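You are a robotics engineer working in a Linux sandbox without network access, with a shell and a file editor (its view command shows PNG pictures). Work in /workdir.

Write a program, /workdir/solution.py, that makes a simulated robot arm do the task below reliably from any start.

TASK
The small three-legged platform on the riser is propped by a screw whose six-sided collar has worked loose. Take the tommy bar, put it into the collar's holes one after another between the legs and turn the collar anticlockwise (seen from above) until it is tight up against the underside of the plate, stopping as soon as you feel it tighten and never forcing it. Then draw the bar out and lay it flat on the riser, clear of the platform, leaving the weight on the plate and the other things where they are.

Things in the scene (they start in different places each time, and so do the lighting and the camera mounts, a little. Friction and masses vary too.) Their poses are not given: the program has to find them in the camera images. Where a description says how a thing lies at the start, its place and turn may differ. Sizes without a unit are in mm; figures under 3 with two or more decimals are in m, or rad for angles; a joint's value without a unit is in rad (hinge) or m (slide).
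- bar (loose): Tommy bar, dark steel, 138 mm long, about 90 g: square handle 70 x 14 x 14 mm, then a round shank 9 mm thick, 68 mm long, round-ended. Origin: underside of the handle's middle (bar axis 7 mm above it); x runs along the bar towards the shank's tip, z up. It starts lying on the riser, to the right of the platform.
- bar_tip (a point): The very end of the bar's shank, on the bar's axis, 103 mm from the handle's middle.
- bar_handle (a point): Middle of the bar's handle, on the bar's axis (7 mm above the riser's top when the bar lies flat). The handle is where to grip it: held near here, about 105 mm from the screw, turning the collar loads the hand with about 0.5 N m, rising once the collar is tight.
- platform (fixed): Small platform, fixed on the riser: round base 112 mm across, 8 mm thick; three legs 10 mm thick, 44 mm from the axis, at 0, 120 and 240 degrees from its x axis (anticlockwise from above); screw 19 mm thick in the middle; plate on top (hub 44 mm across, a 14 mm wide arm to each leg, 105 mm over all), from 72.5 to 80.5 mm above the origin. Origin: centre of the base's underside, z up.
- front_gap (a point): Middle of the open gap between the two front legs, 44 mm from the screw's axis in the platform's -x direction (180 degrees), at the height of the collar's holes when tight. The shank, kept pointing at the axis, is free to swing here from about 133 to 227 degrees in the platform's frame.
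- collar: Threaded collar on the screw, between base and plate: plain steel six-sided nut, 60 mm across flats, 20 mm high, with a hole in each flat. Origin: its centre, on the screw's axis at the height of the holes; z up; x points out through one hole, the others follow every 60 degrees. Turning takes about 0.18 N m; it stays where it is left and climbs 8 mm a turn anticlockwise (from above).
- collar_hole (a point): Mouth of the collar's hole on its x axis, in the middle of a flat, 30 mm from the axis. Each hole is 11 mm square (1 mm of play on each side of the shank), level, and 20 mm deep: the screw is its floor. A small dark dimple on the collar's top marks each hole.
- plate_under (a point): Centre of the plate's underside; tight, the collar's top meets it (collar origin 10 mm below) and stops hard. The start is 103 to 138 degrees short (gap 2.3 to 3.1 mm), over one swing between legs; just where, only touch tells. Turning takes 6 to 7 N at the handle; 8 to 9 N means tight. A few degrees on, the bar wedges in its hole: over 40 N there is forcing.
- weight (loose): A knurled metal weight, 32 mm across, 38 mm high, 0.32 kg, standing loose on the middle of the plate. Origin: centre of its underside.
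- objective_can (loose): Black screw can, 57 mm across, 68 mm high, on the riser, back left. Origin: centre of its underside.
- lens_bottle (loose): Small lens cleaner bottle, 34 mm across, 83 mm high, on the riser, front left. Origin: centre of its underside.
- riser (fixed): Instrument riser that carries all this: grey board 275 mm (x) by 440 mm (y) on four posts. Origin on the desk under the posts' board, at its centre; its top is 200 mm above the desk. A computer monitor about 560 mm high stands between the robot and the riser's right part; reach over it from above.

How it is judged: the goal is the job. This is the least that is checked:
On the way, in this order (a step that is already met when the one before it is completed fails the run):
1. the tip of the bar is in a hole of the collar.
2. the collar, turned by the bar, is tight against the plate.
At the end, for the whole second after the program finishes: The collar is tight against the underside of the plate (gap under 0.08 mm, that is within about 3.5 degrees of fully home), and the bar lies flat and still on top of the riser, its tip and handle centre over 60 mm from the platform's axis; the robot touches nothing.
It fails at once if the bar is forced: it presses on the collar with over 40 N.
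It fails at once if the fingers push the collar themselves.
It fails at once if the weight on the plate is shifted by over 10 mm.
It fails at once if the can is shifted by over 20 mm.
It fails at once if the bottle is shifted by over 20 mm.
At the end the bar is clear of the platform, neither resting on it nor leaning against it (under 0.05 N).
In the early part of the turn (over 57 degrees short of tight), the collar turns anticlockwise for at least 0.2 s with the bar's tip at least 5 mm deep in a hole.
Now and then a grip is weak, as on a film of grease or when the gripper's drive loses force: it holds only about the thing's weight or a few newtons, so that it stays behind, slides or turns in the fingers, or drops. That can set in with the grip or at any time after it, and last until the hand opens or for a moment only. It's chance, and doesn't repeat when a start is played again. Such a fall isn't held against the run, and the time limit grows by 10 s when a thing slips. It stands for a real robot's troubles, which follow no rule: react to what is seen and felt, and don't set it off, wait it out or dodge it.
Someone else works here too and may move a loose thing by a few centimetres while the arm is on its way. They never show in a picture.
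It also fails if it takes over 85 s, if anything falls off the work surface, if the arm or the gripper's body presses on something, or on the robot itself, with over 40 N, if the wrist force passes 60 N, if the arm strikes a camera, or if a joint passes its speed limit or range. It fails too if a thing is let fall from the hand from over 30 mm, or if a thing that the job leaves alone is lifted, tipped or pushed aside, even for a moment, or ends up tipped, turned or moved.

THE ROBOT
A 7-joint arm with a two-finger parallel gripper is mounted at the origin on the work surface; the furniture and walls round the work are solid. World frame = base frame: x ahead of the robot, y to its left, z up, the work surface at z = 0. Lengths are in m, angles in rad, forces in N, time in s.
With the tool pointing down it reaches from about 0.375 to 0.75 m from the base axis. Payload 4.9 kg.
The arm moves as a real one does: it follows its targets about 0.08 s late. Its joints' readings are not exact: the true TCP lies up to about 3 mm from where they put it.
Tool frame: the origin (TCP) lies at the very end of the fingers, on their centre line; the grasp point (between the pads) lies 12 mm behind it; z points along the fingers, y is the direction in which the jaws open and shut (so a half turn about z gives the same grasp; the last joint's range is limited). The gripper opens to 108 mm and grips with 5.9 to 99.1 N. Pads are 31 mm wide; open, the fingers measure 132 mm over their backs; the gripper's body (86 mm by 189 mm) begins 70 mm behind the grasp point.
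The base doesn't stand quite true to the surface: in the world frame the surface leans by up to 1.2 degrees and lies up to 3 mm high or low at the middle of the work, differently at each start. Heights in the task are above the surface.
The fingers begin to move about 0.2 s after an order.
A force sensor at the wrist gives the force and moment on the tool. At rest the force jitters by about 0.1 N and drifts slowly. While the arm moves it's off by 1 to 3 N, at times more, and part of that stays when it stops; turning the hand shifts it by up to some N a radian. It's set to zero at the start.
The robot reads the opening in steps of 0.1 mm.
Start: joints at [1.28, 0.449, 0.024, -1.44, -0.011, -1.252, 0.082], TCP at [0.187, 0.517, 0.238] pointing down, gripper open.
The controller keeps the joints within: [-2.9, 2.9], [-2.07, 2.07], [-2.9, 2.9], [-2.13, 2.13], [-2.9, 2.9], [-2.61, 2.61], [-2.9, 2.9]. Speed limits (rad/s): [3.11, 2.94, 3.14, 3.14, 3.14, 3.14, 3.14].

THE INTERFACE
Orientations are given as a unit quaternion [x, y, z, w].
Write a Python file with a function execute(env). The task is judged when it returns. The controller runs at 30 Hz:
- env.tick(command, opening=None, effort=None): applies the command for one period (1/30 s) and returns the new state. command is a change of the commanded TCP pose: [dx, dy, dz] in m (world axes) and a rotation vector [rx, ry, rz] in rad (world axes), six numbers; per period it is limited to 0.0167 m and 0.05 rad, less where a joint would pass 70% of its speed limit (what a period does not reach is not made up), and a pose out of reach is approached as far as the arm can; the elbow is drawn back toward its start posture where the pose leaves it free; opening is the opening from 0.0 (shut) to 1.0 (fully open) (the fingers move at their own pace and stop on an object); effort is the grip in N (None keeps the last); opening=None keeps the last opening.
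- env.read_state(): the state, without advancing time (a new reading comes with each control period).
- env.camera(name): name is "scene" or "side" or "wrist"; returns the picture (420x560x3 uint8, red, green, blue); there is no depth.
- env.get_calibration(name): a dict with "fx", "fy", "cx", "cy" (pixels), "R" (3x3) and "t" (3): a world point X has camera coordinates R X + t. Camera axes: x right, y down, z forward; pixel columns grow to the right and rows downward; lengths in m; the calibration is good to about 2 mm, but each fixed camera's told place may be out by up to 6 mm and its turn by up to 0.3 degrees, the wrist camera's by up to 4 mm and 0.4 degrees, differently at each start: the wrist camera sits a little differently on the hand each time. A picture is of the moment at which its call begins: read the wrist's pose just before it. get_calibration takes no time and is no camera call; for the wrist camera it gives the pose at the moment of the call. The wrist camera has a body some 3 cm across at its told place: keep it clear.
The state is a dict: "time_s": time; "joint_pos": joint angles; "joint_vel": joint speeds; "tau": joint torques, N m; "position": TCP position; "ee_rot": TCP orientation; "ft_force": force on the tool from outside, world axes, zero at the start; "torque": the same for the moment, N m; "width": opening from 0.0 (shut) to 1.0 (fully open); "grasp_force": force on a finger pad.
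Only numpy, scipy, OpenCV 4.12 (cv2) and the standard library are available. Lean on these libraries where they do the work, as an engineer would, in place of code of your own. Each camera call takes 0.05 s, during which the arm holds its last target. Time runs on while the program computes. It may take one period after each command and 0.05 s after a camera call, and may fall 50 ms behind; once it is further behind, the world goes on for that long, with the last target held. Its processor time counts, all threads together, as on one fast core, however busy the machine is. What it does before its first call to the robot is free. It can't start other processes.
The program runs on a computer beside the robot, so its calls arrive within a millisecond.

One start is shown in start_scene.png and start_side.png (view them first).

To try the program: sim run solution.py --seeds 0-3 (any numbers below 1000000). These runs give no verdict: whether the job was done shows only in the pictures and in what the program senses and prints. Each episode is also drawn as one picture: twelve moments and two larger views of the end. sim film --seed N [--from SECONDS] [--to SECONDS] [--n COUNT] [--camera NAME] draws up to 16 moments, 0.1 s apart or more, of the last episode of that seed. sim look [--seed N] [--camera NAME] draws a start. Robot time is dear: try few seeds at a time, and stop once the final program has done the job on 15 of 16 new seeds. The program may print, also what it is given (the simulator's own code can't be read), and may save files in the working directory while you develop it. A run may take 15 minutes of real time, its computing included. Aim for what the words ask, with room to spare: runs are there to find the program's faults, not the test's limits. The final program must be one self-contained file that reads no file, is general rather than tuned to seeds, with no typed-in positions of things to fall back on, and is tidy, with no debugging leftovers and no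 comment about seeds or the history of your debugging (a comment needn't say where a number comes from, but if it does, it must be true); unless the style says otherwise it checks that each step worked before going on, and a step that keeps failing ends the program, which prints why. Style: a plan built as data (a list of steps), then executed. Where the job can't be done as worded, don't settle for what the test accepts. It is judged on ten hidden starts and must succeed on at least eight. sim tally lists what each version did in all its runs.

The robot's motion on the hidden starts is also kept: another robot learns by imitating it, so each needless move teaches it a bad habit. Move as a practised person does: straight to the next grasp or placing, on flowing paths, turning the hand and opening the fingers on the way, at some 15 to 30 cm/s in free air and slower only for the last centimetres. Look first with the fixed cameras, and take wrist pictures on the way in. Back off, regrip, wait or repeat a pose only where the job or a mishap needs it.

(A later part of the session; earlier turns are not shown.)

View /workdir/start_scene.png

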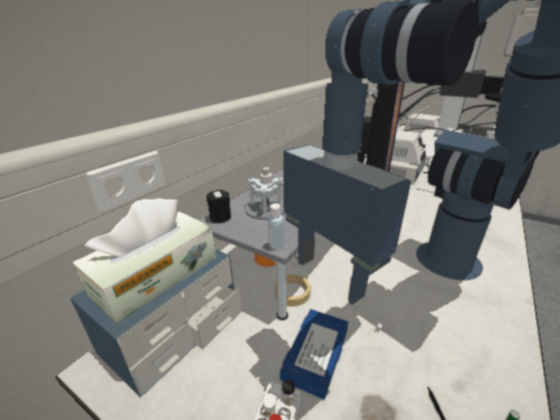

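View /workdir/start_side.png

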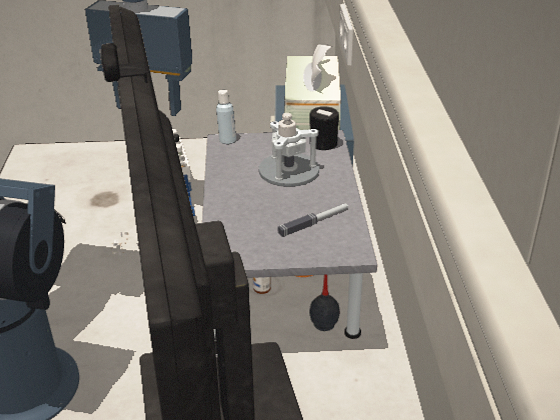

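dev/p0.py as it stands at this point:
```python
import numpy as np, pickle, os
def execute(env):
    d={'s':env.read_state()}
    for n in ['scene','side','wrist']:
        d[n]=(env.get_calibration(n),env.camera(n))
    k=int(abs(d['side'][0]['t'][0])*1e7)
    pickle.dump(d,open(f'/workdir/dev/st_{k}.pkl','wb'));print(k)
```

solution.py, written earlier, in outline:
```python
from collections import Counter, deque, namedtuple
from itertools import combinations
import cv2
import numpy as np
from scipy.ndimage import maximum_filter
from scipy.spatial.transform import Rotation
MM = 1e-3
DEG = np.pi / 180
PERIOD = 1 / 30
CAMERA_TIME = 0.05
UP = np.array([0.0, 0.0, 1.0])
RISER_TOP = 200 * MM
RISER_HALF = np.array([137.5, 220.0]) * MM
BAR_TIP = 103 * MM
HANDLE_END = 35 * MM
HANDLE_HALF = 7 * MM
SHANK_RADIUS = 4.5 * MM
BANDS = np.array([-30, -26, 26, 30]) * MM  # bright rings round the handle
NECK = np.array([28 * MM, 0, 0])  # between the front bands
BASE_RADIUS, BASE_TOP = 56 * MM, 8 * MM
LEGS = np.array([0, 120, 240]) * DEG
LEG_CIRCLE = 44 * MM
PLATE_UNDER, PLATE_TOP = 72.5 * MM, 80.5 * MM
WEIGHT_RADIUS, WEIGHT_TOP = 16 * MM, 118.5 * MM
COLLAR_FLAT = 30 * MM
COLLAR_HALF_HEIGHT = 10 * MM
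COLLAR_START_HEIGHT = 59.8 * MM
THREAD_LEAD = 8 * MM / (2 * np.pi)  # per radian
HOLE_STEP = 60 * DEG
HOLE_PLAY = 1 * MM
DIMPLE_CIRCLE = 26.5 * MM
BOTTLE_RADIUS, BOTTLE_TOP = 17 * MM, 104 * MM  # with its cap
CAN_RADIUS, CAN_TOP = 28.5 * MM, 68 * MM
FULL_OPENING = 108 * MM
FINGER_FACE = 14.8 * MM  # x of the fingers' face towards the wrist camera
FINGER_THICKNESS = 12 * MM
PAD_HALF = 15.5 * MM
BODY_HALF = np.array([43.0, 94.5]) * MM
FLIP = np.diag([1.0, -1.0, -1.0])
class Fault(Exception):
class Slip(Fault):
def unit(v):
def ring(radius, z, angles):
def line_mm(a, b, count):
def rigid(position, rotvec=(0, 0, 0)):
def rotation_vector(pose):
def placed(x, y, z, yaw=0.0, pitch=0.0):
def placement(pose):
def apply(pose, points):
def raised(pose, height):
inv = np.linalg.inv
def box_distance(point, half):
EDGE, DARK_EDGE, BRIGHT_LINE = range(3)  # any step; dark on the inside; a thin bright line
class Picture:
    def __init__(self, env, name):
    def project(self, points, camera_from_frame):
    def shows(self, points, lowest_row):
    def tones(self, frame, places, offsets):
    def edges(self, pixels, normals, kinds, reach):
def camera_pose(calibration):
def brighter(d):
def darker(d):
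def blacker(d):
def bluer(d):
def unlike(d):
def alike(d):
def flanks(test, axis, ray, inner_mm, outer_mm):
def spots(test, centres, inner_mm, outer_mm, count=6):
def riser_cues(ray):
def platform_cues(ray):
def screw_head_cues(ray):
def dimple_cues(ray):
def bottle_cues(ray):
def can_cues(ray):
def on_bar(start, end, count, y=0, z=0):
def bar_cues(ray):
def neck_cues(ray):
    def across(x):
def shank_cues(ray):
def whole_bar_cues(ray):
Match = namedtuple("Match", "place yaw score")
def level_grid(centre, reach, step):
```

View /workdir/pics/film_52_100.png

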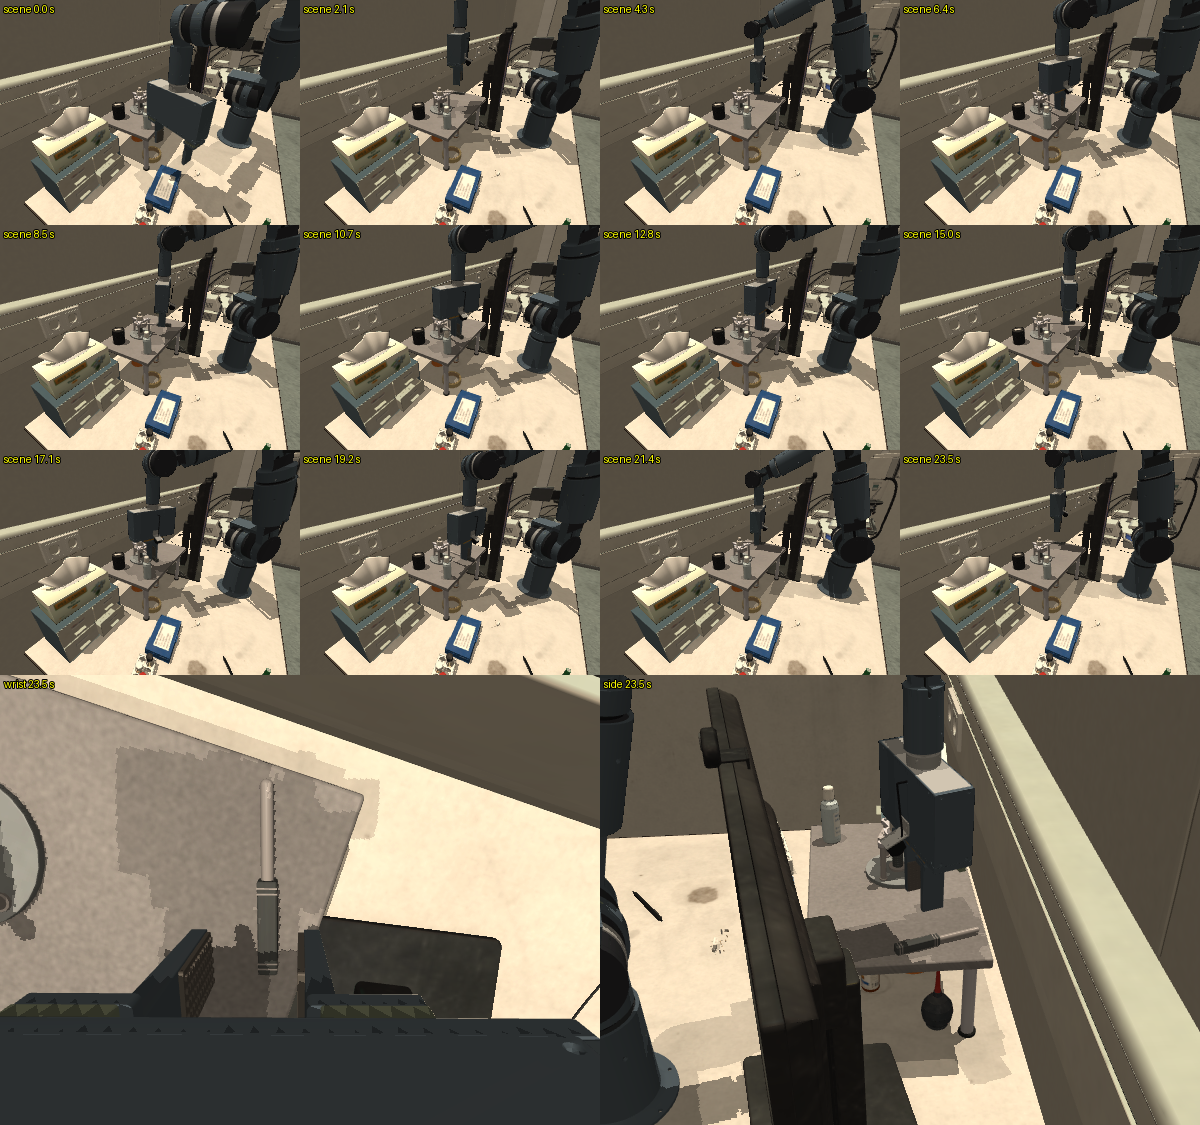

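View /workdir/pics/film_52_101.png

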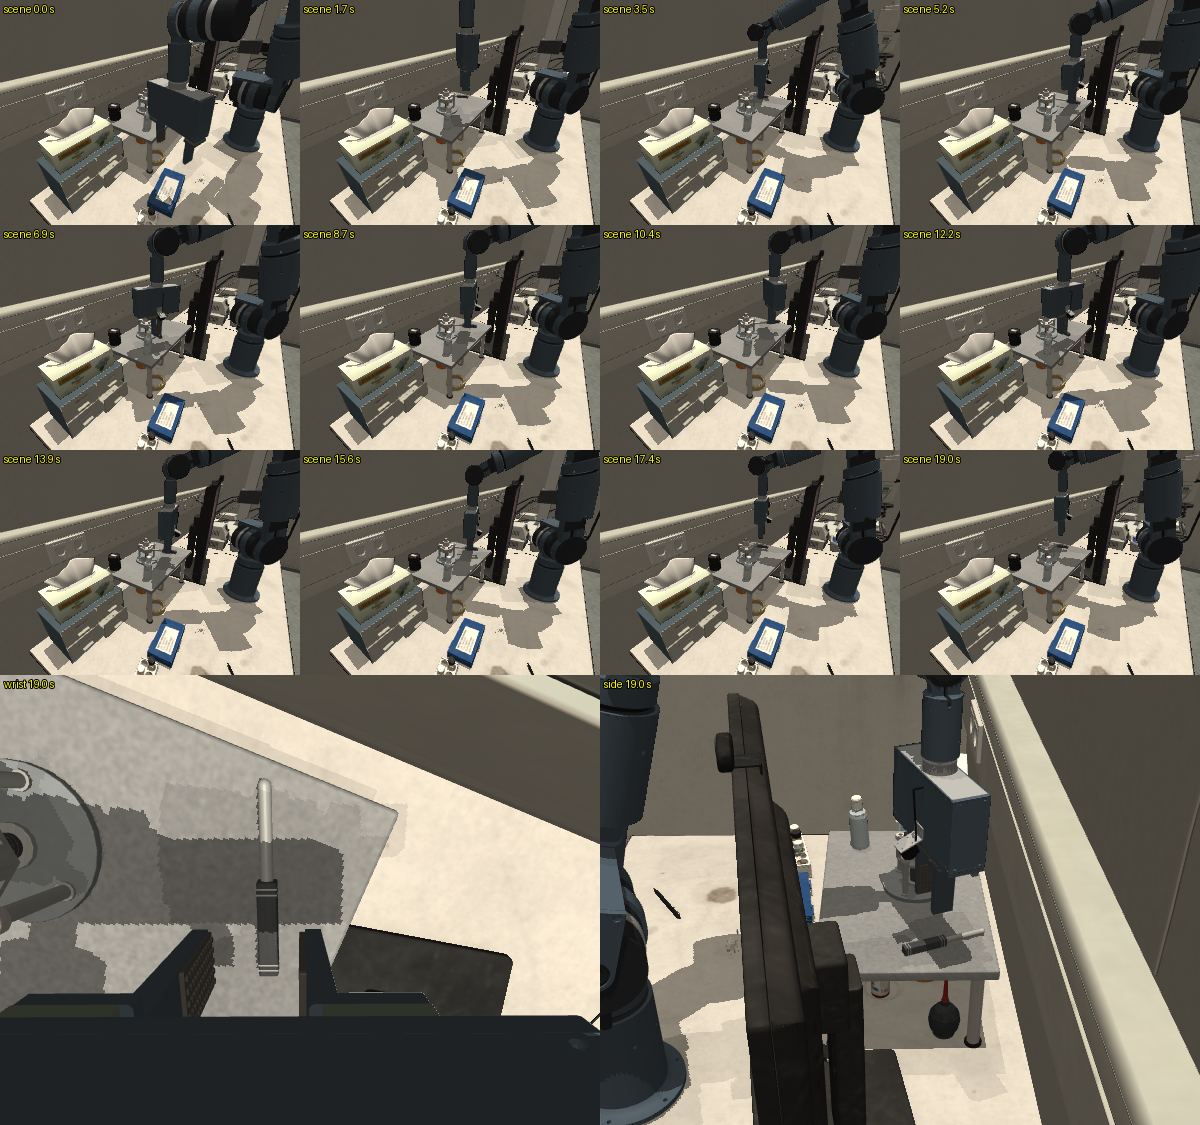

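```bash
cd /workdir && sim run solution.py --seeds 104-109
```

```text
seed 104: ran (19.13 s)
  peaks (forces smoothed over 0.04 s; joint_speed as a share of its limit): {'wrist_N': 9.81, 'joint_speed': 0.53}
  printed:
    Done: the collar turned under 7.0 N and came tight after 112 degrees; the bar lies on the riser.
seed 105: ran (23.3 s)
  peaks (forces smoothed over 0.04 s; joint_speed as a share of its limit): {'wrist_N': 10.27, 'joint_speed': 0.56}; upsets: ['bar was moved 29 mm at 2.2 s']
  printed:
    Done: the collar turned under 6.9 N and came tight after 130 degrees; the bar lies on the riser.
seed 106: ran (23.47 s)
  peaks (forces smoothed over 0.04 s; joint_speed as a share of its limit): {'wrist_N': 9.26, 'joint_speed': 0.56}
  printed:
    Done: the collar turned under 7.0 N and came tight after 133 degrees; the bar lies on the riser.
seed 107: ran (15.19 s, 0.29 s of it while the program computed)
  peaks (forces smoothed over 0.04 s; joint_speed as a share of its limit): {'wrist_N': 24.03, 'joint_speed': 0.23}
  printed:
    2.5 s, reach for the bar: the hand has bumped into something
    7.3 s, reach for the bar: the wrist camera has not shown the platform
    13.8 s, reach for the bar: the wrist camera has not shown the platform
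    Giving up: 'reach for the bar' keeps failing.
seed 108: ran (23.03 s)
  peaks (forces smoothed over 0.04 s; joint_speed as a share of its limit): {'wrist_N': 10.1, 'joint_speed': 0.57}; upsets: ['bar was moved 27 mm at 1.7 s']
  printed:
    Done: the collar turned under 6.9 N and came tight after 135 degrees; the bar lies on the riser.
seed 109: ran (25.5 s)
  peaks (forces smoothed over 0.04 s; joint_speed as a share of its limit): {'wrist_N': 10.44, 'joint_speed': 0.56}
  printed:
    4.5 s, bring it to a hole: the grip has gone weak
    Done: the collar turned under 6.8 N and came tight after 131 degrees; the bar lies on the riser.
seed 104 drawn, picture: /workdir/pics/film_58_104.png
seed 105 drawn, picture: /workdir/pics/film_58_105.png
seed 106 drawn, picture: /workdir/pics/film_58_106.png
seed 107 drawn, picture: /workdir/pics/film_58_107.png
seed 108 drawn, picture: /workdir/pics/film_58_108.png
seed 109 drawn, picture: /workdir/pics/film_58_109.png
6 run
```

View /workdir/pics/film_58_107.png

```bash
cd /workdir && sim run dev/p0.py --seeds 107; ls dev/st_*
```

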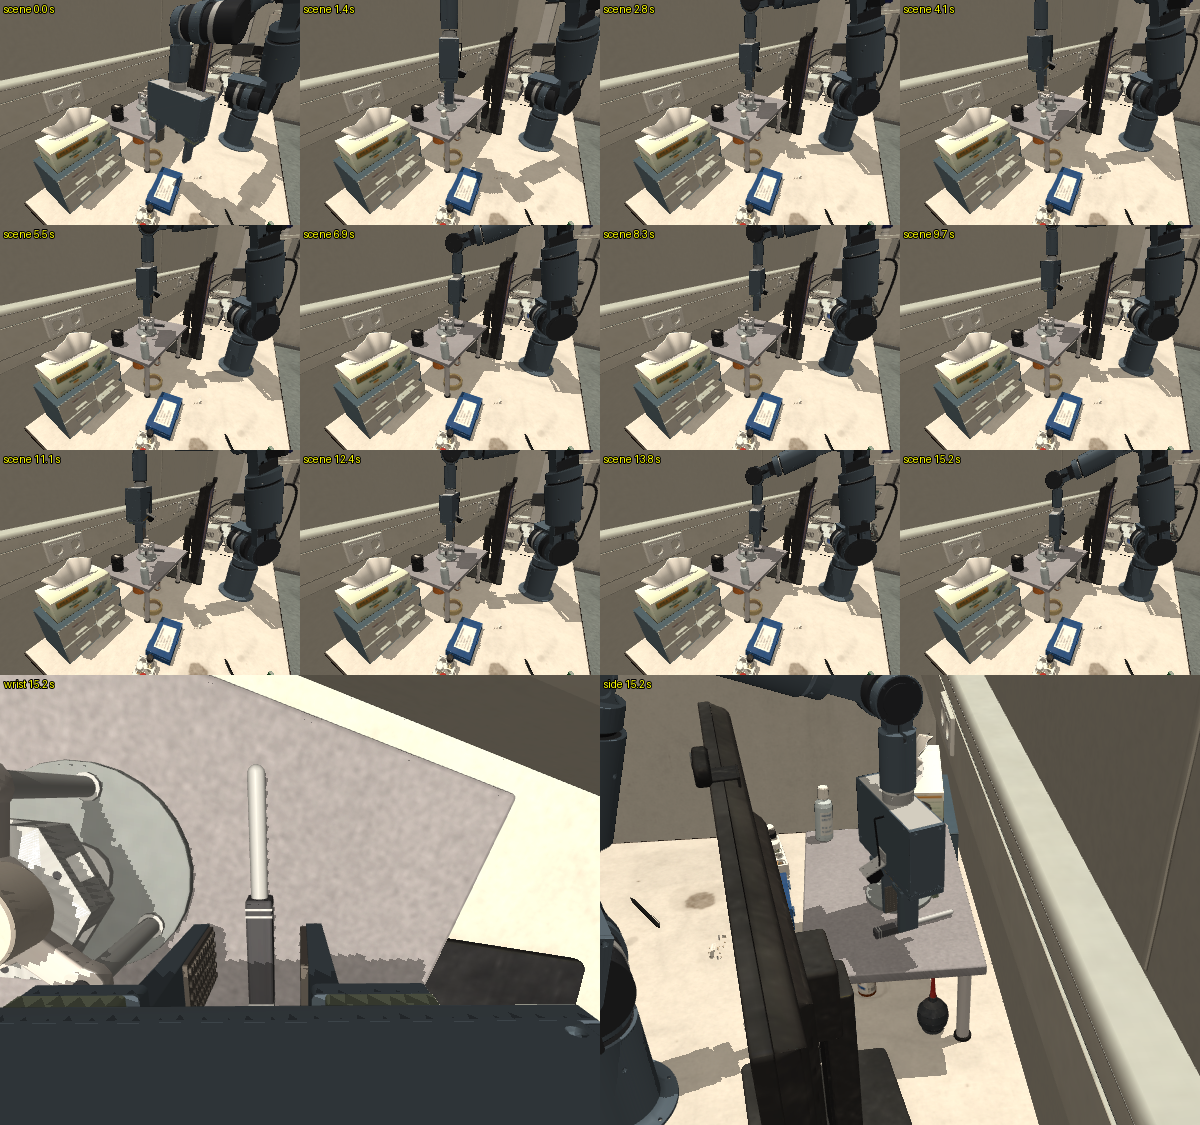

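```text
seed 107: ran (1.45 s)
  peaks (forces smoothed over 0.04 s; joint_speed as a share of its limit): {'wrist_N': 0.02, 'joint_speed': 0.0}
  printed:
    4341428
1 run
dev/st_4341428.pkl
```

```bash
cd /workdir && mv dev/st_4341428.pkl dev/s107.pkl && cat > dev/side.py <<'E'
import sys;sys.path.insert(0,'.')
import pickle,numpy as np,cv2
from solution import *
class E:
    def __init__(s,d): s.d=d
    def get_calibration(s,n): return s.d[n][0]
    def camera(s,n): return s.d[n][1]
    def read_state(s): return s.d['s']
def draw(i,name='side'):
    d=pickle.load(open(f'dev/s{i}.pkl','rb'));e=E(d);sc=Scene(e,Arm(e));p=Picture(e,name);o=sc.riser[:3,3]
    print(i,(o*1e3).round(),(sc.bar*[1e3,1e3,1e3,57.3,57.3]).round())
    c=p.project(np.array([[.44,.25,.23]]),inv(p.pose))[0].astype(int);K=3
    im=cv2.resize(d[name][1][:,:,::-1],None,fx=K,fy=K,interpolation=cv2.INTER_CUBIC)
    pts=np.vstack([o+ring(r,z,np.linspace(0,6.28,24)) for r,z in((.056,.004),(.016,.10))]+[apply(sc.riser@placed(*sc.bar),on_bar(-35,103,10))])
    for q in p.project(pts,inv(p.pose)): cv2.circle(im,tuple(map(int,(q+.5)*K)),2,(0,255,255),-1)
    return cv2.copyMakeBorder(im,600,600,600,600,0)[c[1]*K+600-330:c[1]*K+600+330,c[0]*K+600-330:c[0]*K+600+330]
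if __name__=='__main__':
    cv2.imwrite('dev/c.png',np.hstack([draw(107),draw(107,'scene')]))
E
python3 dev/side.py; sim film --seed 107 --from 1.2 --to 3.2 --n 12 --camera side
```

View /workdir/dev/c.png

```text
107 [486. 400. 200.] [ -47. -278.    7.   15.    0.]
107 [486. 400. 200.] [ -47. -278.    7.   15.    0.]
picture: /workdir/pics/part_3_107.png
```

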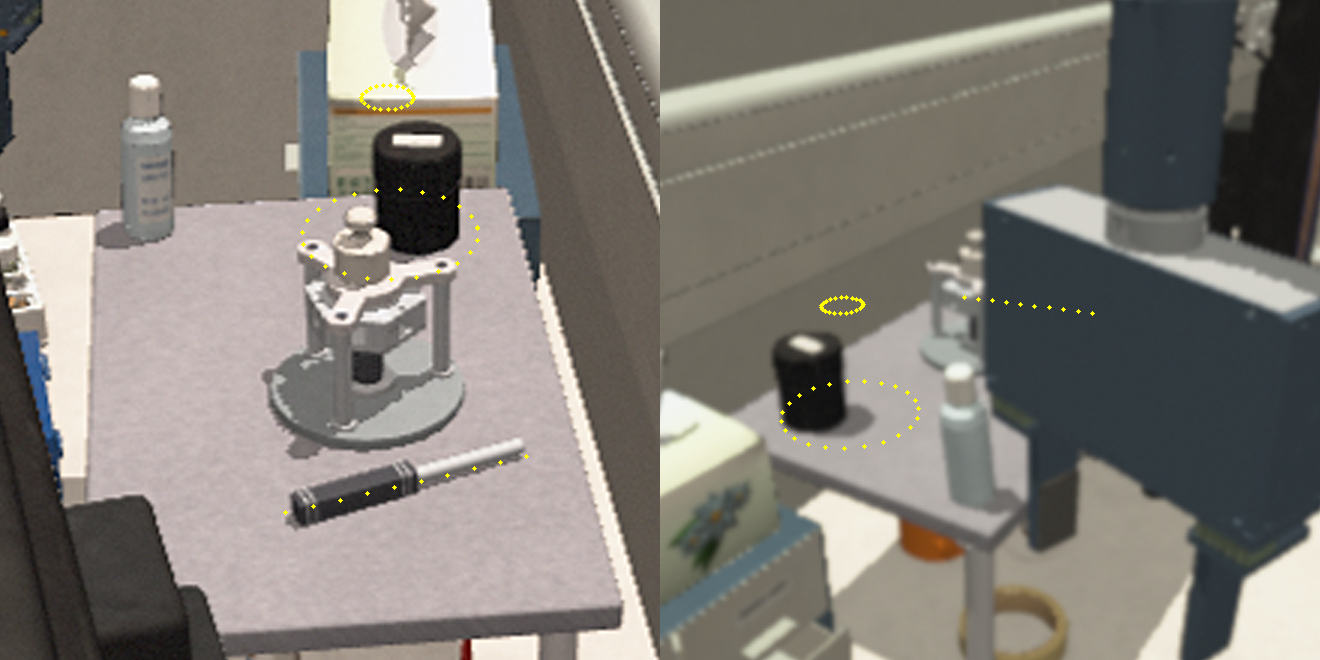

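```bash
cd /workdir && time sim look --seed 200 --camera side; sim look --help; python3 - <<'E'
import pickle,numpy as np,cv2,glob
from solution import *
P=np.array([camera_pose(pickle.load(open(f'dev/s{i}.pkl','rb'))['side'][0]) for i in range(24)])
print(P[:,:3,3].mean(0),P[:,:3,3].std(0)); print(np.array([rotation_vector(inv(P[0])@p) for p in P]).std(0)/DEG)
print([round(pickle.load(open(f'dev/s{i}.pkl','rb'))['side'][0]['fx'],1) for i in range(8)])
E
ls -t pics | head -3
```

```text
picture: /workdir/pics/look_13.png
usage: sim look [-h] [--seed SEED] [--camera CAMERA]

options:
  -h, --help       show this help message and exit
  --seed SEED
  --camera CAMERA
[ 0.38233882 -0.8489049   0.91266311] [0.0161263  0.01542656 0.01671061]
[1.02281464 0.77044512 1.28892426]
[747.0, 747.0, 747.0, 747.0, 747.0, 747.0, 747.0, 747.0]
look_13.png
part_3_107.png
film_58_109.png

real	0m2.250s
user	0m0.027s
sys	0m0.007s
```

```bash
cd /workdir && mkdir -p dev/look && for s in $(seq 200 279); do f=$(sim look --seed $s --camera side | sed 's/picture: //'); mv $f dev/look/$s.png; done; python3 -c "
import cv2;print(cv2.imread('dev/look/200.png').shape)"; ls dev/look | wc -l
```

View /workdir/dev/look/200.png

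```text
(420, 560, 3)
80
```

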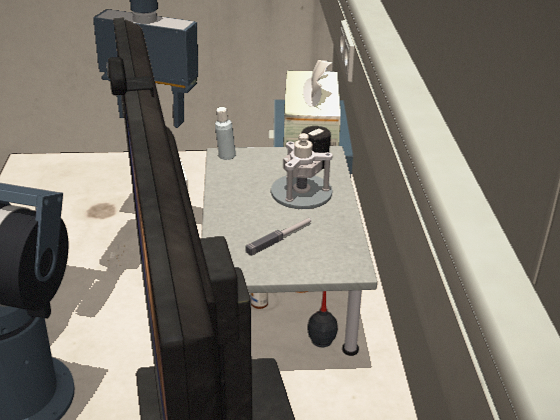

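```bash
cd /workdir && cat > dev/data.py <<'E'
import sys;sys.path.insert(0,'.')
import pickle,numpy as np,cv2,glob,time
from solution import *
from scipy.spatial.transform import Rotation as Rot
class E:
    def __init__(s,d): s.d=d
    def get_calibration(s,n): return s.d[n][0]
    def camera(s,n): return s.d[n][1]
    def read_state(s): return s.d['s']
D={i:pickle.load(open(f'dev/s{i}.pkl','rb')) for i in [*range(24),107]}
P=np.array([camera_pose(d['side'][0]) for d in D.values()]);M=np.eye(4);M[:3,3]=P[:,:3,3].mean(0);M[:3,:3]=Rot.from_matrix(P[:,:3,:3]).mean().as_matrix();V=inv(M)
for f in sorted(glob.glob('dev/look/*.png')):
    D[int(f[9:-4])]=dict(D[0],side=(dict(D[0]['side'][0],R=V[:3,:3],t=V[:3,3]),cv2.imread(f)[:,:,::-1].copy()))
def tile(i,p,c3,sets,text=''):
    im=D[i]['side'][1][:,:,::-1].copy()
    for pts,col in sets:
        for q in p.project(pts,inv(p.pose)): cv2.circle(im,tuple(map(int,q+.5)),1,col,-1)
    c=p.project(c3[None],inv(p.pose))[0].astype(int)
    return cv2.putText(cv2.copyMakeBorder(im,200,200,200,200,0)[c[1]+200-105:c[1]+200+90,c[0]+200-95:c[0]+200+95].copy(),f'{i} {text}',(2,12),0,.4,(0,255,255))
def sheet(ims,f,n=11):
    ims=ims+[ims[0]*0]*(-len(ims)%n);cv2.imwrite(f,np.vstack([np.hstack(ims[i:i+n]) for i in range(0,len(ims),n)]))
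E
cat > dev/t5.py <<'E'
import sys;sys.path.insert(0,'dev')
from data import *
def heads_cues(ray):
    near = np.arctan2(-ray[1], -ray[0])
    heads = ring(LEG_CIRCLE, PLATE_TOP, LEGS[np.cos(LEGS - near) > -0.9])
    return [spots(darker, h[None], 0.8, 6.2) for h in heads]
def fine_cues(ray): return platform_cues(ray)+heads_cues(ray)
ims=[];w=np.eye(4)
for i,d in D.items():
    p=Picture(E(d),'side')
    riser=search(p,w,riser_cues,np.array([.5,0,.2]),(.2,.45),6*MM)
    t0=time.process_time()
    old=search(p,w,platform_cues,riser.place,RISER_HALF-45*MM,5*MM,fan(0,40,20))
    t1=time.process_time()
    new=search(p,w,heads_cues,riser.place,RISER_HALF-45*MM,(1.5*MM,2.5*MM),fan(0,45,3))
    t2=time.process_time()
    f=search(p,w,fine_cues,new.place,(3*MM,6*MM),(1.5*MM,2.5*MM),fan(new.yaw,6,3))
    print(i,'riser %.2f'%riser.score,'old %.2f'%old.score,'heads %.2f'%new.score,'fine %.2f'%f.score,((old.place-new.place)[:2]*1e3).round(),'yaw %.0f'%(new.yaw/DEG),((new.place-riser.place)[:2]*1e3).round(),'%.2f %.2f'%(t1-t0,t2-t1))
    ims.append(tile(i,p,riser.place,[(old.place+ring(.056,.004,np.linspace(0,6.28,16)),(0,0,255)),(new.place+ring(.056,.004,np.linspace(0,6.28,16)),(0,255,0))]))
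sheet(ims[:55],'dev/c.png');sheet(ims[55:],'dev/d.png')
E
python3 dev/t5.py
```

View /workdir/dev/c.png

```text
0 riser 0.61 old 0.60 heads 0.61 fine 0.10 [ 10. 130.] yaw -36 [  23. -125.] 0.02 0.32
1 riser 0.56 old 0.50 heads 0.63 fine 0.32 [-18.   8.] yaw -21 [ 71. -12.] 0.01 0.26
2 riser 0.60 old 0.58 heads 0.66 fine 0.32 [-11. -80.] yaw -9 [ 8. 55.] 0.01 0.26
3 riser 0.61 old 0.60 heads 0.69 fine 0.07 [ 20. 138.] yaw -39 [ 38. -67.] 0.02 0.26
4 riser 0.63 old 0.56 heads 0.72 fine 0.57 [-2.  0.] yaw -9 [55. -5.] 0.01 0.25
5 riser 0.60 old 0.59 heads 0.72 fine 0.11 [ 15. 138.] yaw -33 [  58. -122.] 0.01 0.25
6 riser 0.63 old 0.64 heads 0.72 fine 0.35 [-13. -15.] yaw -24 [61. 75.] 0.02 0.24
7 riser 0.63 old 0.57 heads 0.66 fine 0.02 [ 18. 140.] yaw -36 [ 40. -90.] 0.02 0.24
8 riser 0.53 old 0.59 heads 0.66 fine 0.61 [-2.  0.] yaw 9 [44. 65.] 0.02 0.26
9 riser 0.60 old 0.62 heads 0.60 fine 0.05 [  5. 133.] yaw -39 [  8. -62.] 0.01 0.27
10 riser 0.48 old 0.48 heads 0.63 fine 0.43 [ 2. -8.] yaw -6 [ 31. -37.] 0.01 0.25
11 riser 0.51 old 0.48 heads 0.52 fine 0.44 [-1. -3.] yaw -9 [-7. 28.] 0.01 0.24
12 riser 0.62 old 0.65 heads 0.69 fine 0.22 [ 11. 125.] yaw -45 [  17. -120.] 0.01 0.26
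13 riser 0.57 old 0.64 heads 0.64 fine 0.25 [-21. -68.] yaw -30 [ 34. 143.] 0.01 0.26
14 riser 0.52 old 0.61 heads 0.60 fine 0.59 [ 2. -3.] yaw 12 [11. 73.] 0.01 0.25
15 riser 0.61 old 0.60 heads 0.74 fine 0.25 [-22. -28.] yaw -45 [40. 48.] 0.01 0.24
16 riser 0.63 old 0.57 heads 0.77 fine 0.42 [ -7. -20.] yaw -9 [85. -5.] 0.01 0.24
17 riser 0.60 old 0.59 heads 0.72 fine 0.63 [-1. -3.] yaw 0 [  4. -17.] 0.02 0.28
18 riser 0.63 old 0.59 heads 0.68 fine 0.07 [ 10. 128.] yaw -21 [  53. -102.] 0.01 0.25
19 riser 0.58 old 0.60 heads 0.63 fine 0.36 [ -5. -25.] yaw -9 [ 13. 115.] 0.01 0.25
20 riser 0.55 old 0.52 heads 0.63 fine 0.24 [-47.  -8.] yaw -9 [ 59. 108.] 0.01 0.26
21 riser 0.62 old 0.56 heads 0.69 fine 0.04 [  6. 120.] yaw -27 [  22. -130.] 0.02 0.25
22 riser 0.57 old 0.61 heads 0.64 fine 0.19 [  9. 133.] yaw -30 [ -1. -97.] 0.01 0.24
23 riser 0.61 old 0.53 heads 0.62 fine 0.08 [-23. -73.] yaw -30 [46. 58.] 0.01 0.24
107 riser 0.61 old 0.50 heads 0.68 fine 0.51 [ 28. 173.] yaw 9 [ 20. -12.] 0.01 0.25
200 riser 0.53 old 0.54 heads 0.68 fine 0.00 [ 12. 123.] yaw -30 [ 26. -97.] 0.01 0.25
201 riser 0.57 old 0.56 heads 0.61 fine 0.02 [ 11. 130.] yaw -33 [ 37. -75.] 0.02 0.25
202 riser 0.54 old 0.57 heads 0.63 fine 0.10 [  9. 128.] yaw -39 [  4. -92.] 0.01 0.26
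203 riser 0.62 old 0.57 heads 0.64 fine 0.27 [-9. 13.] yaw -30 [82. 13.] 0.01 0.26
204 riser 0.48 old 0.58 heads 0.58 fine 0.35 [-12.  53.] yaw -9 [ 65. -27.] 0.02 0.26
205 riser 0.47 old 0.48 heads 0.58 fine 0.49 [ 2. -3.] yaw -3 [16. 98.] 0.02 0.24
206 riser 0.42 old 0.47 heads 0.56 fine 0.33 [-28. -13.] yaw -15 [ 61. -37.] 0.02 0.25
207 riser 0.54 old 0.54 heads 0.65 fine 0.50 [ 1. -8.] yaw 6 [17. -2.] 0.01 0.25
208 riser 0.58 old 0.57 heads 0.60 fine 0.23 [  4. 125.] yaw -39 [   4. -140.] 0.02 0.27
209 riser 0.51 old 0.57 heads 0.63 fine 0.59 [-1. -5.] yaw -6 [-11.  75.] 0.02 0.25
210 riser 0.58 old 0.54 heads 0.68 fine 0.60 [-3.  0.] yaw 6 [5. 0.] 0.01 0.26
211 riser 0.41 old 0.55 heads 0.56 fine 0.24 [94. 88.] yaw -9 [-1. 88.] 0.01 0.25
212 riser 0.56 old 0.49 heads 0.64 fine 0.52 [ 1. -3.] yaw 9 [47. -2.] 0.01 0.25
213 riser 0.56 old 0.55 heads 0.60 fine 0.19 [ 11. 128.] yaw -30 [ 52. -72.] 0.01 0.28
214 riser 0.49 old 0.59 heads 0.64 fine 0.06 [  2. 128.] yaw -30 [-14. -97.] 0.01 0.25
215 riser 0.52 old 0.51 heads 0.55 fine 0.05 [-25.   3.] yaw -9 [58. 33.] 0.02 0.28
216 riser 0.48 old 0.61 heads 0.59 fine 0.14 [-66. 125.] yaw -12 [ 83. -20.] 0.01 0.26
217 riser 0.63 old 0.62 heads 0.66 fine 0.13 [  8. 125.] yaw -39 [  40. -110.] 0.01 0.28
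218 riser 0.54 old 0.56 heads 0.66 fine 0.37 [-15.   0.] yaw -12 [47. 45.] 0.02 0.23
219 riser 0.62 old 0.61 heads 0.64 fine -0.00 [ 12. 128.] yaw -36 [  26. -112.] 0.02 0.28
220 riser 0.48 old 0.54 heads 0.65 fine -0.04 [ 14. 115.] yaw -39 [  34. -175.] 0.01 0.25
221 riser 0.47 old 0.57 heads 0.58 fine 0.18 [ 66. -48.] yaw -24 [-38.  28.] 0.01 0.25
222 riser 0.53 old 0.61 heads 0.65 fine 0.04 [  8. 135.] yaw -45 [ 10. -55.] 0.01 0.24
223 riser 0.42 old 0.51 heads 0.63 fine 0.38 [ -8. -30.] yaw -27 [65. 75.] 0.01 0.28
224 riser 0.52 old 0.58 heads 0.58 fine -0.01 [  1. 133.] yaw -18 [  2. -92.] 0.01 0.25
225 riser 0.53 old 0.61 heads 0.71 fine 0.47 [-13.   5.] yaw -18 [61. 45.] 0.02 0.24
226 riser 0.59 old 0.58 heads 0.66 fine 0.28 [-13.   5.] yaw -12 [ 76. -10.] 0.02 0.31
227 riser 0.49 old 0.51 heads 0.54 fine 0.19 [  8. 130.] yaw -45 [ -10. -100.] 0.02 0.24
228 riser 0.54 old 0.60 heads 0.72 fine 0.43 [-17. -15.] yaw -24 [29. 25.] 0.01 0.33
229 riser 0.49 old 0.58 heads 0.55 fine 0.37 [-51. -48.] yaw -3 [ 68. 103.] 0.02 0.25
230 riser 0.51 old 0.62 heads 0.65 fine -0.01 [  1. 133.] yaw -21 [ -23. -102.] 0.02 0.32
231 riser 0.48 old 0.51 heads 0.57 fine 0.27 [-18. -18.] yaw -18 [50. 13.] 0.02 0.24
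232 riser 0.61 old 0.60 heads 0.66 fine 0.26 [-17.  -3.] yaw -33 [55. 78.] 0.02 0.25
233 riser 0.47 old 0.57 heads 0.58 fine 0.27 [-16.   3.] yaw -21 [19. 78.] 0.02 0.25
234 riser 0.51 old 0.55 heads 0.60 fine 0.49 [ 3. -5.] yaw 0 [20. 90.] 0.01 0.22
235 riser 0.49 old 0.59 heads 0.60 fine 0.38 [-18. -15.] yaw -33 [ 80. -15.] 0.02 0.25
236 riser 0.56 old 0.62 heads 0.75 fine 0.12 [ 12. 130.] yaw -36 [ 11. -85.] 0.01 0.27
237 riser 0.52 old 0.62 heads 0.69 fine 0.43 [-13. -10.] yaw -15 [35.  5.] 0.02 0.25
238 riser 0.52 old 0.58 heads 0.64 fine 0.46 [-12. -15.] yaw -18 [40. 30.] 0.01 0.25
239 riser 0.59 old 0.60 heads 0.74 fine 0.03 [  4. 133.] yaw -39 [-26. -77.] 0.01 0.24
240 riser 0.61 old 0.59 heads 0.67 fine 0.39 [-16. -13.] yaw -30 [49. 43.] 0.02 0.25
241 riser 0.54 old 0.60 heads 0.58 fine 0.14 [-52. -20.] yaw -9 [70. 95.] 0.02 0.24
242 riser 0.65 old 0.61 heads 0.74 fine -0.02 [  6. 130.] yaw -30 [ 22. -70.] 0.01 0.24
243 riser 0.59 old 0.63 heads 0.68 fine 0.51 [ -9. -15.] yaw -12 [22. 65.] 0.01 0.25
244 riser 0.57 old 0.60 heads 0.66 fine 0.03 [ 10. 120.] yaw -39 [  13. -135.] 0.01 0.26
245 riser 0.62 old 0.62 heads 0.65 fine 0.59 [ -2. -13.] yaw -15 [ 40. -22.] 0.01 0.25
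246 riser 0.58 old 0.64 heads 0.65 fine 0.07 [  4. 133.] yaw -39 [ 19. -67.] 0.01 0.24
247 riser 0.49 old 0.56 heads 0.62 fine 0.52 [-1. -8.] yaw 6 [34. 28.] 0.01 0.25
248 riser 0.66 old 0.63 heads 0.69 fine 0.64 [ 0. -5.] yaw 9 [43.  0.] 0.02 0.26
249 riser 0.57 old 0.59 heads 0.64 fine 0.10 [  8. 125.] yaw -39 [ 10. -80.] 0.02 0.26
250 riser 0.55 old 0.59 heads 0.67 fine 0.02 [  7. 130.] yaw -36 [ -4. -80.] 0.01 0.25
251 riser 0.64 old 0.60 heads 0.68 fine 0.04 [ 10. 118.] yaw -36 [   8. -122.] 0.02 0.25
252 riser 0.50 old 0.61 heads 0.71 fine 0.45 [-12.  -8.] yaw -15 [29. 13.] 0.02 0.26
253 riser 0.60 old 0.61 heads 0.65 fine -0.03 [ 12. 123.] yaw -36 [  11. -147.] 0.02 0.26
254 riser 0.53 old 0.55 heads 0.56 fine 0.56 [ 3. -3.] yaw -3 [55. 23.] 0.02 0.25
255 riser 0.54 old 0.55 heads 0.62 fine 0.13 [ 11. 133.] yaw -42 [ 22. -97.] 0.01 0.25
256 riser 0.51 old 0.62 heads 0.67 fine 0.08 [  8. 128.] yaw -24 [ 20. -82.] 0.01 0.26
257 riser 0.49 old 0.51 heads 0.52 fine 0.47 [4. 0.] yaw 12 [14. 60.] 0.01 0.26
258 riser 0.52 old 0.47 heads 0.58 fine 0.16 [-44. -85.] yaw -12 [ 41. 165.] 0.02 0.26
259 riser 0.57 old 0.62 heads 0.72 fine 0.06 [  4. 125.] yaw -45 [  -1. -100.] 0.02 0.26
260 riser 0.60 old 0.61 heads 0.67 fine 0.21 [  9. 128.] yaw -45 [  14. -127.] 0.02 0.26
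261 riser 0.63 old 0.53 heads 0.70 fine 0.21 [  5. 123.] yaw -36 [  -7. -122.] 0.01 0.25
262 riser 0.65 old 0.64 heads 0.68 fine -0.01 [  7. 130.] yaw -36 [ 46. -95.] 0.02 0.28
263 riser 0.47 old 0.58 heads 0.60 fine 0.14 [  8. 128.] yaw -36 [ 20. -92.] 0.02 0.26
264 riser 0.53 old 0.55 heads 0.62 fine 0.04 [  6. 133.] yaw -45 [ -8. -67.] 0.02 0.30
265 riser 0.65 old 0.54 heads 0.67 fine 0.01 [  8. 130.] yaw -27 [ 50. -75.] 0.02 0.26
266 riser 0.55 old 0.57 heads 0.64 fine 0.59 [-3. -5.] yaw -3 [ 5. 30.] 0.02 0.31
267 riser 0.49 old 0.57 heads 0.60 fine 0.50 [1. 0.] yaw -9 [ 47. -30.] 0.02 0.26
268 riser 0.62 old 0.60 heads 0.64 fine 0.11 [ 16. 133.] yaw -42 [ 47. -62.] 0.02 0.33
269 riser 0.63 old 0.59 heads 0.69 fine 0.01 [  8. 130.] yaw -39 [  -5. -130.] 0.02 0.27
270 riser 0.55 old 0.55 heads 0.63 fine 0.31 [ -8. -25.] yaw -12 [35. 25.] 0.02 0.30
271 riser 0.40 old 0.48 heads 0.50 fine 0.12 [ 54. 193.] yaw -36 [-91. -67.] 0.02 0.26
272 riser 0.44 old 0.55 heads 0.55 fine 0.25 [ 59. -65.] yaw -39 [-31. 110.] 0.02 0.25
273 riser 0.61 old 0.64 heads 0.66 fine 0.12 [ 11. 130.] yaw -39 [  -8. -100.] 0.02 0.26
274 riser 0.53 old 0.51 heads 0.62 fine 0.09 [  7. 123.] yaw -27 [  26. -132.] 0.02 0.24
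275 riser 0.59 old 0.56 heads 0.61 fine 0.20 [ 14. 133.] yaw -45 [ 44. -37.] 0.01 0.30
276 riser 0.57 old 0.60 heads 0.68 fine 0.06 [  8. 125.] yaw -30 [   5. -145.] 0.02 0.24
277 riser 0.61 old 0.64 heads 0.72 fine 0.36 [-16.   8.] yaw -30 [34. -7.] 0.01 0.30
278 riser 0.50 old 0.54 heads 0.65 fine 0.25 [22. 58.] yaw -12 [16. -2.] 0.02 0.25
279 riser 0.55 old 0.53 heads 0.65 fine 0.53 [3. 3.] yaw -9 [ 5. 48.] 0.02 0.31
```

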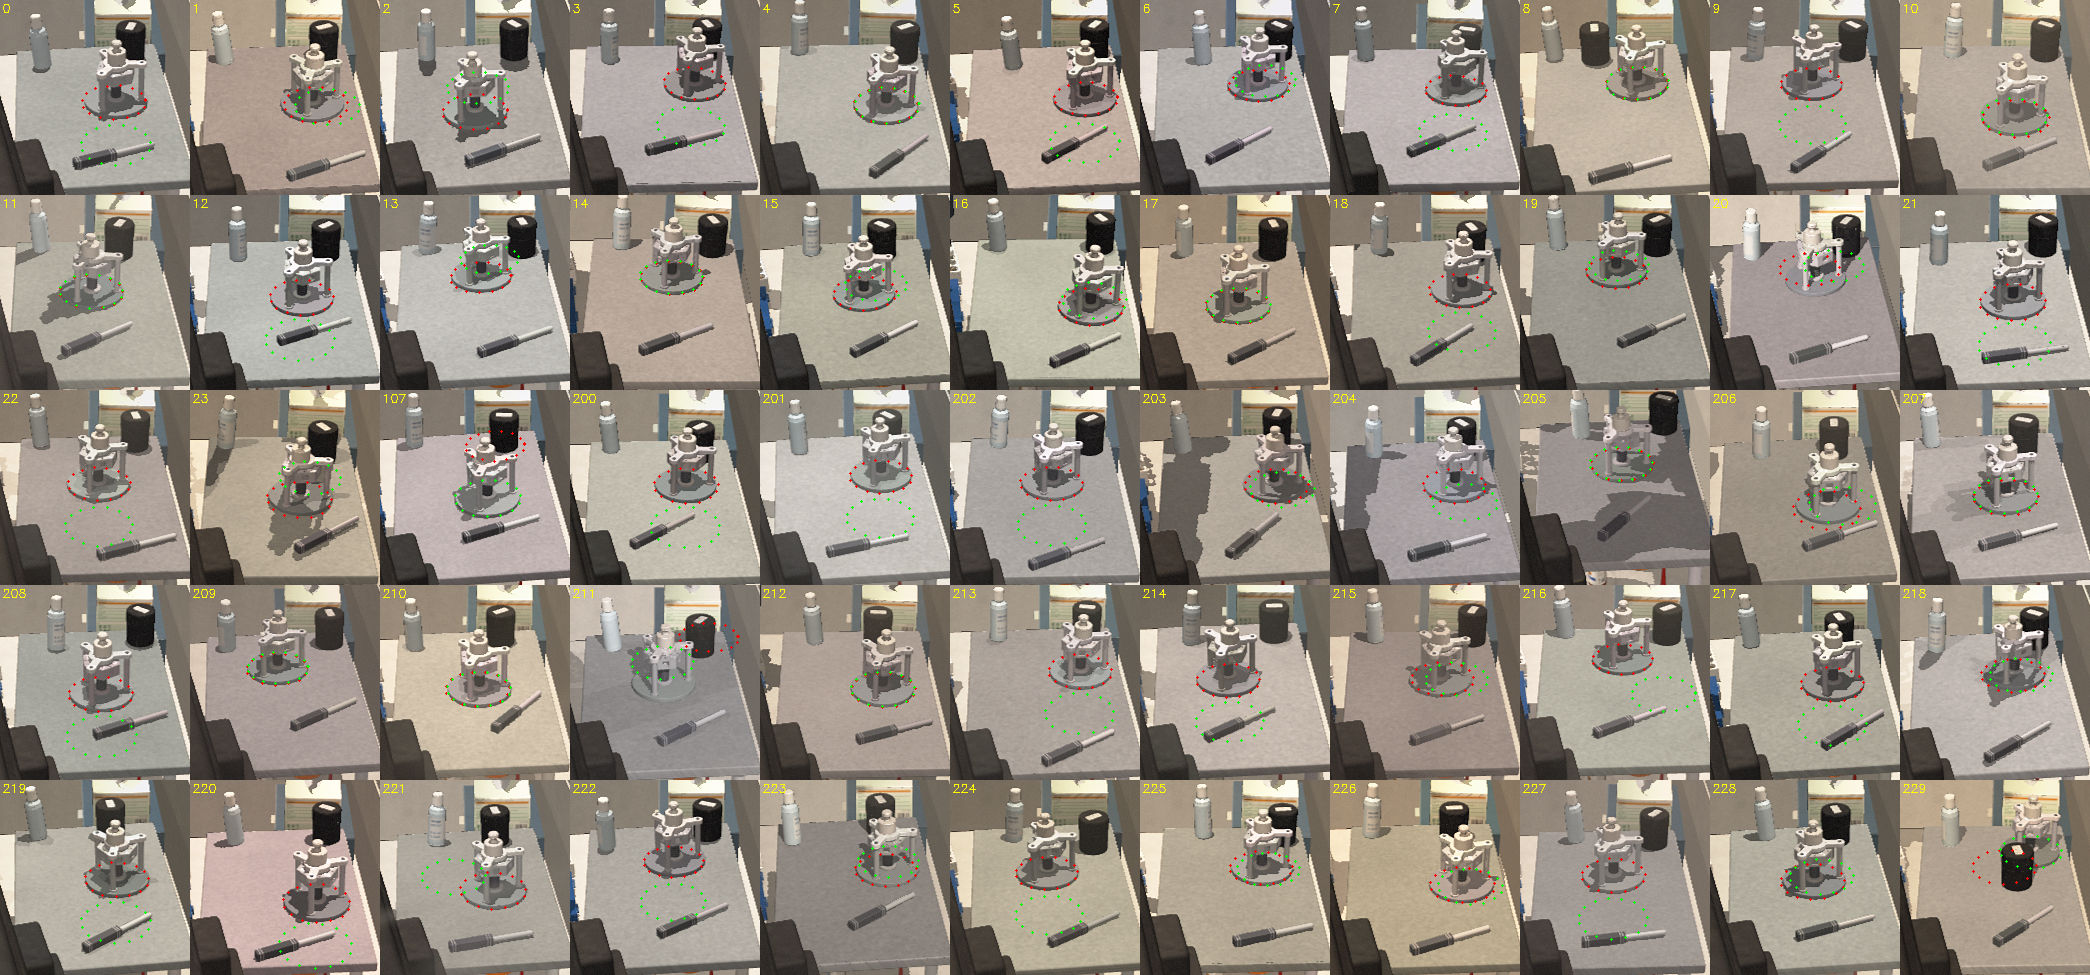

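View /workdir/dev/d.png

```bash
cd /workdir && f=$(sim look --seed 229 --camera scene | sed 's/picture: //'); python3 - $f <<'E'
import cv2,sys,numpy as np
a=[cv2.resize(cv2.imread(f'dev/look/{i}.png')[70:310,180:400],None,fx=3,fy=3,interpolation=cv2.INTER_CUBIC) for i in (229,211)]
b=cv2.resize(cv2.imread(sys.argv[1])[90:330,150:370],None,fx=3,fy=3,interpolation=cv2.INTER_CUBIC)
cv2.imwrite('dev/a.png',np.hstack([a[0],b,a[1]]))
E
```

View /workdir/dev/a.png

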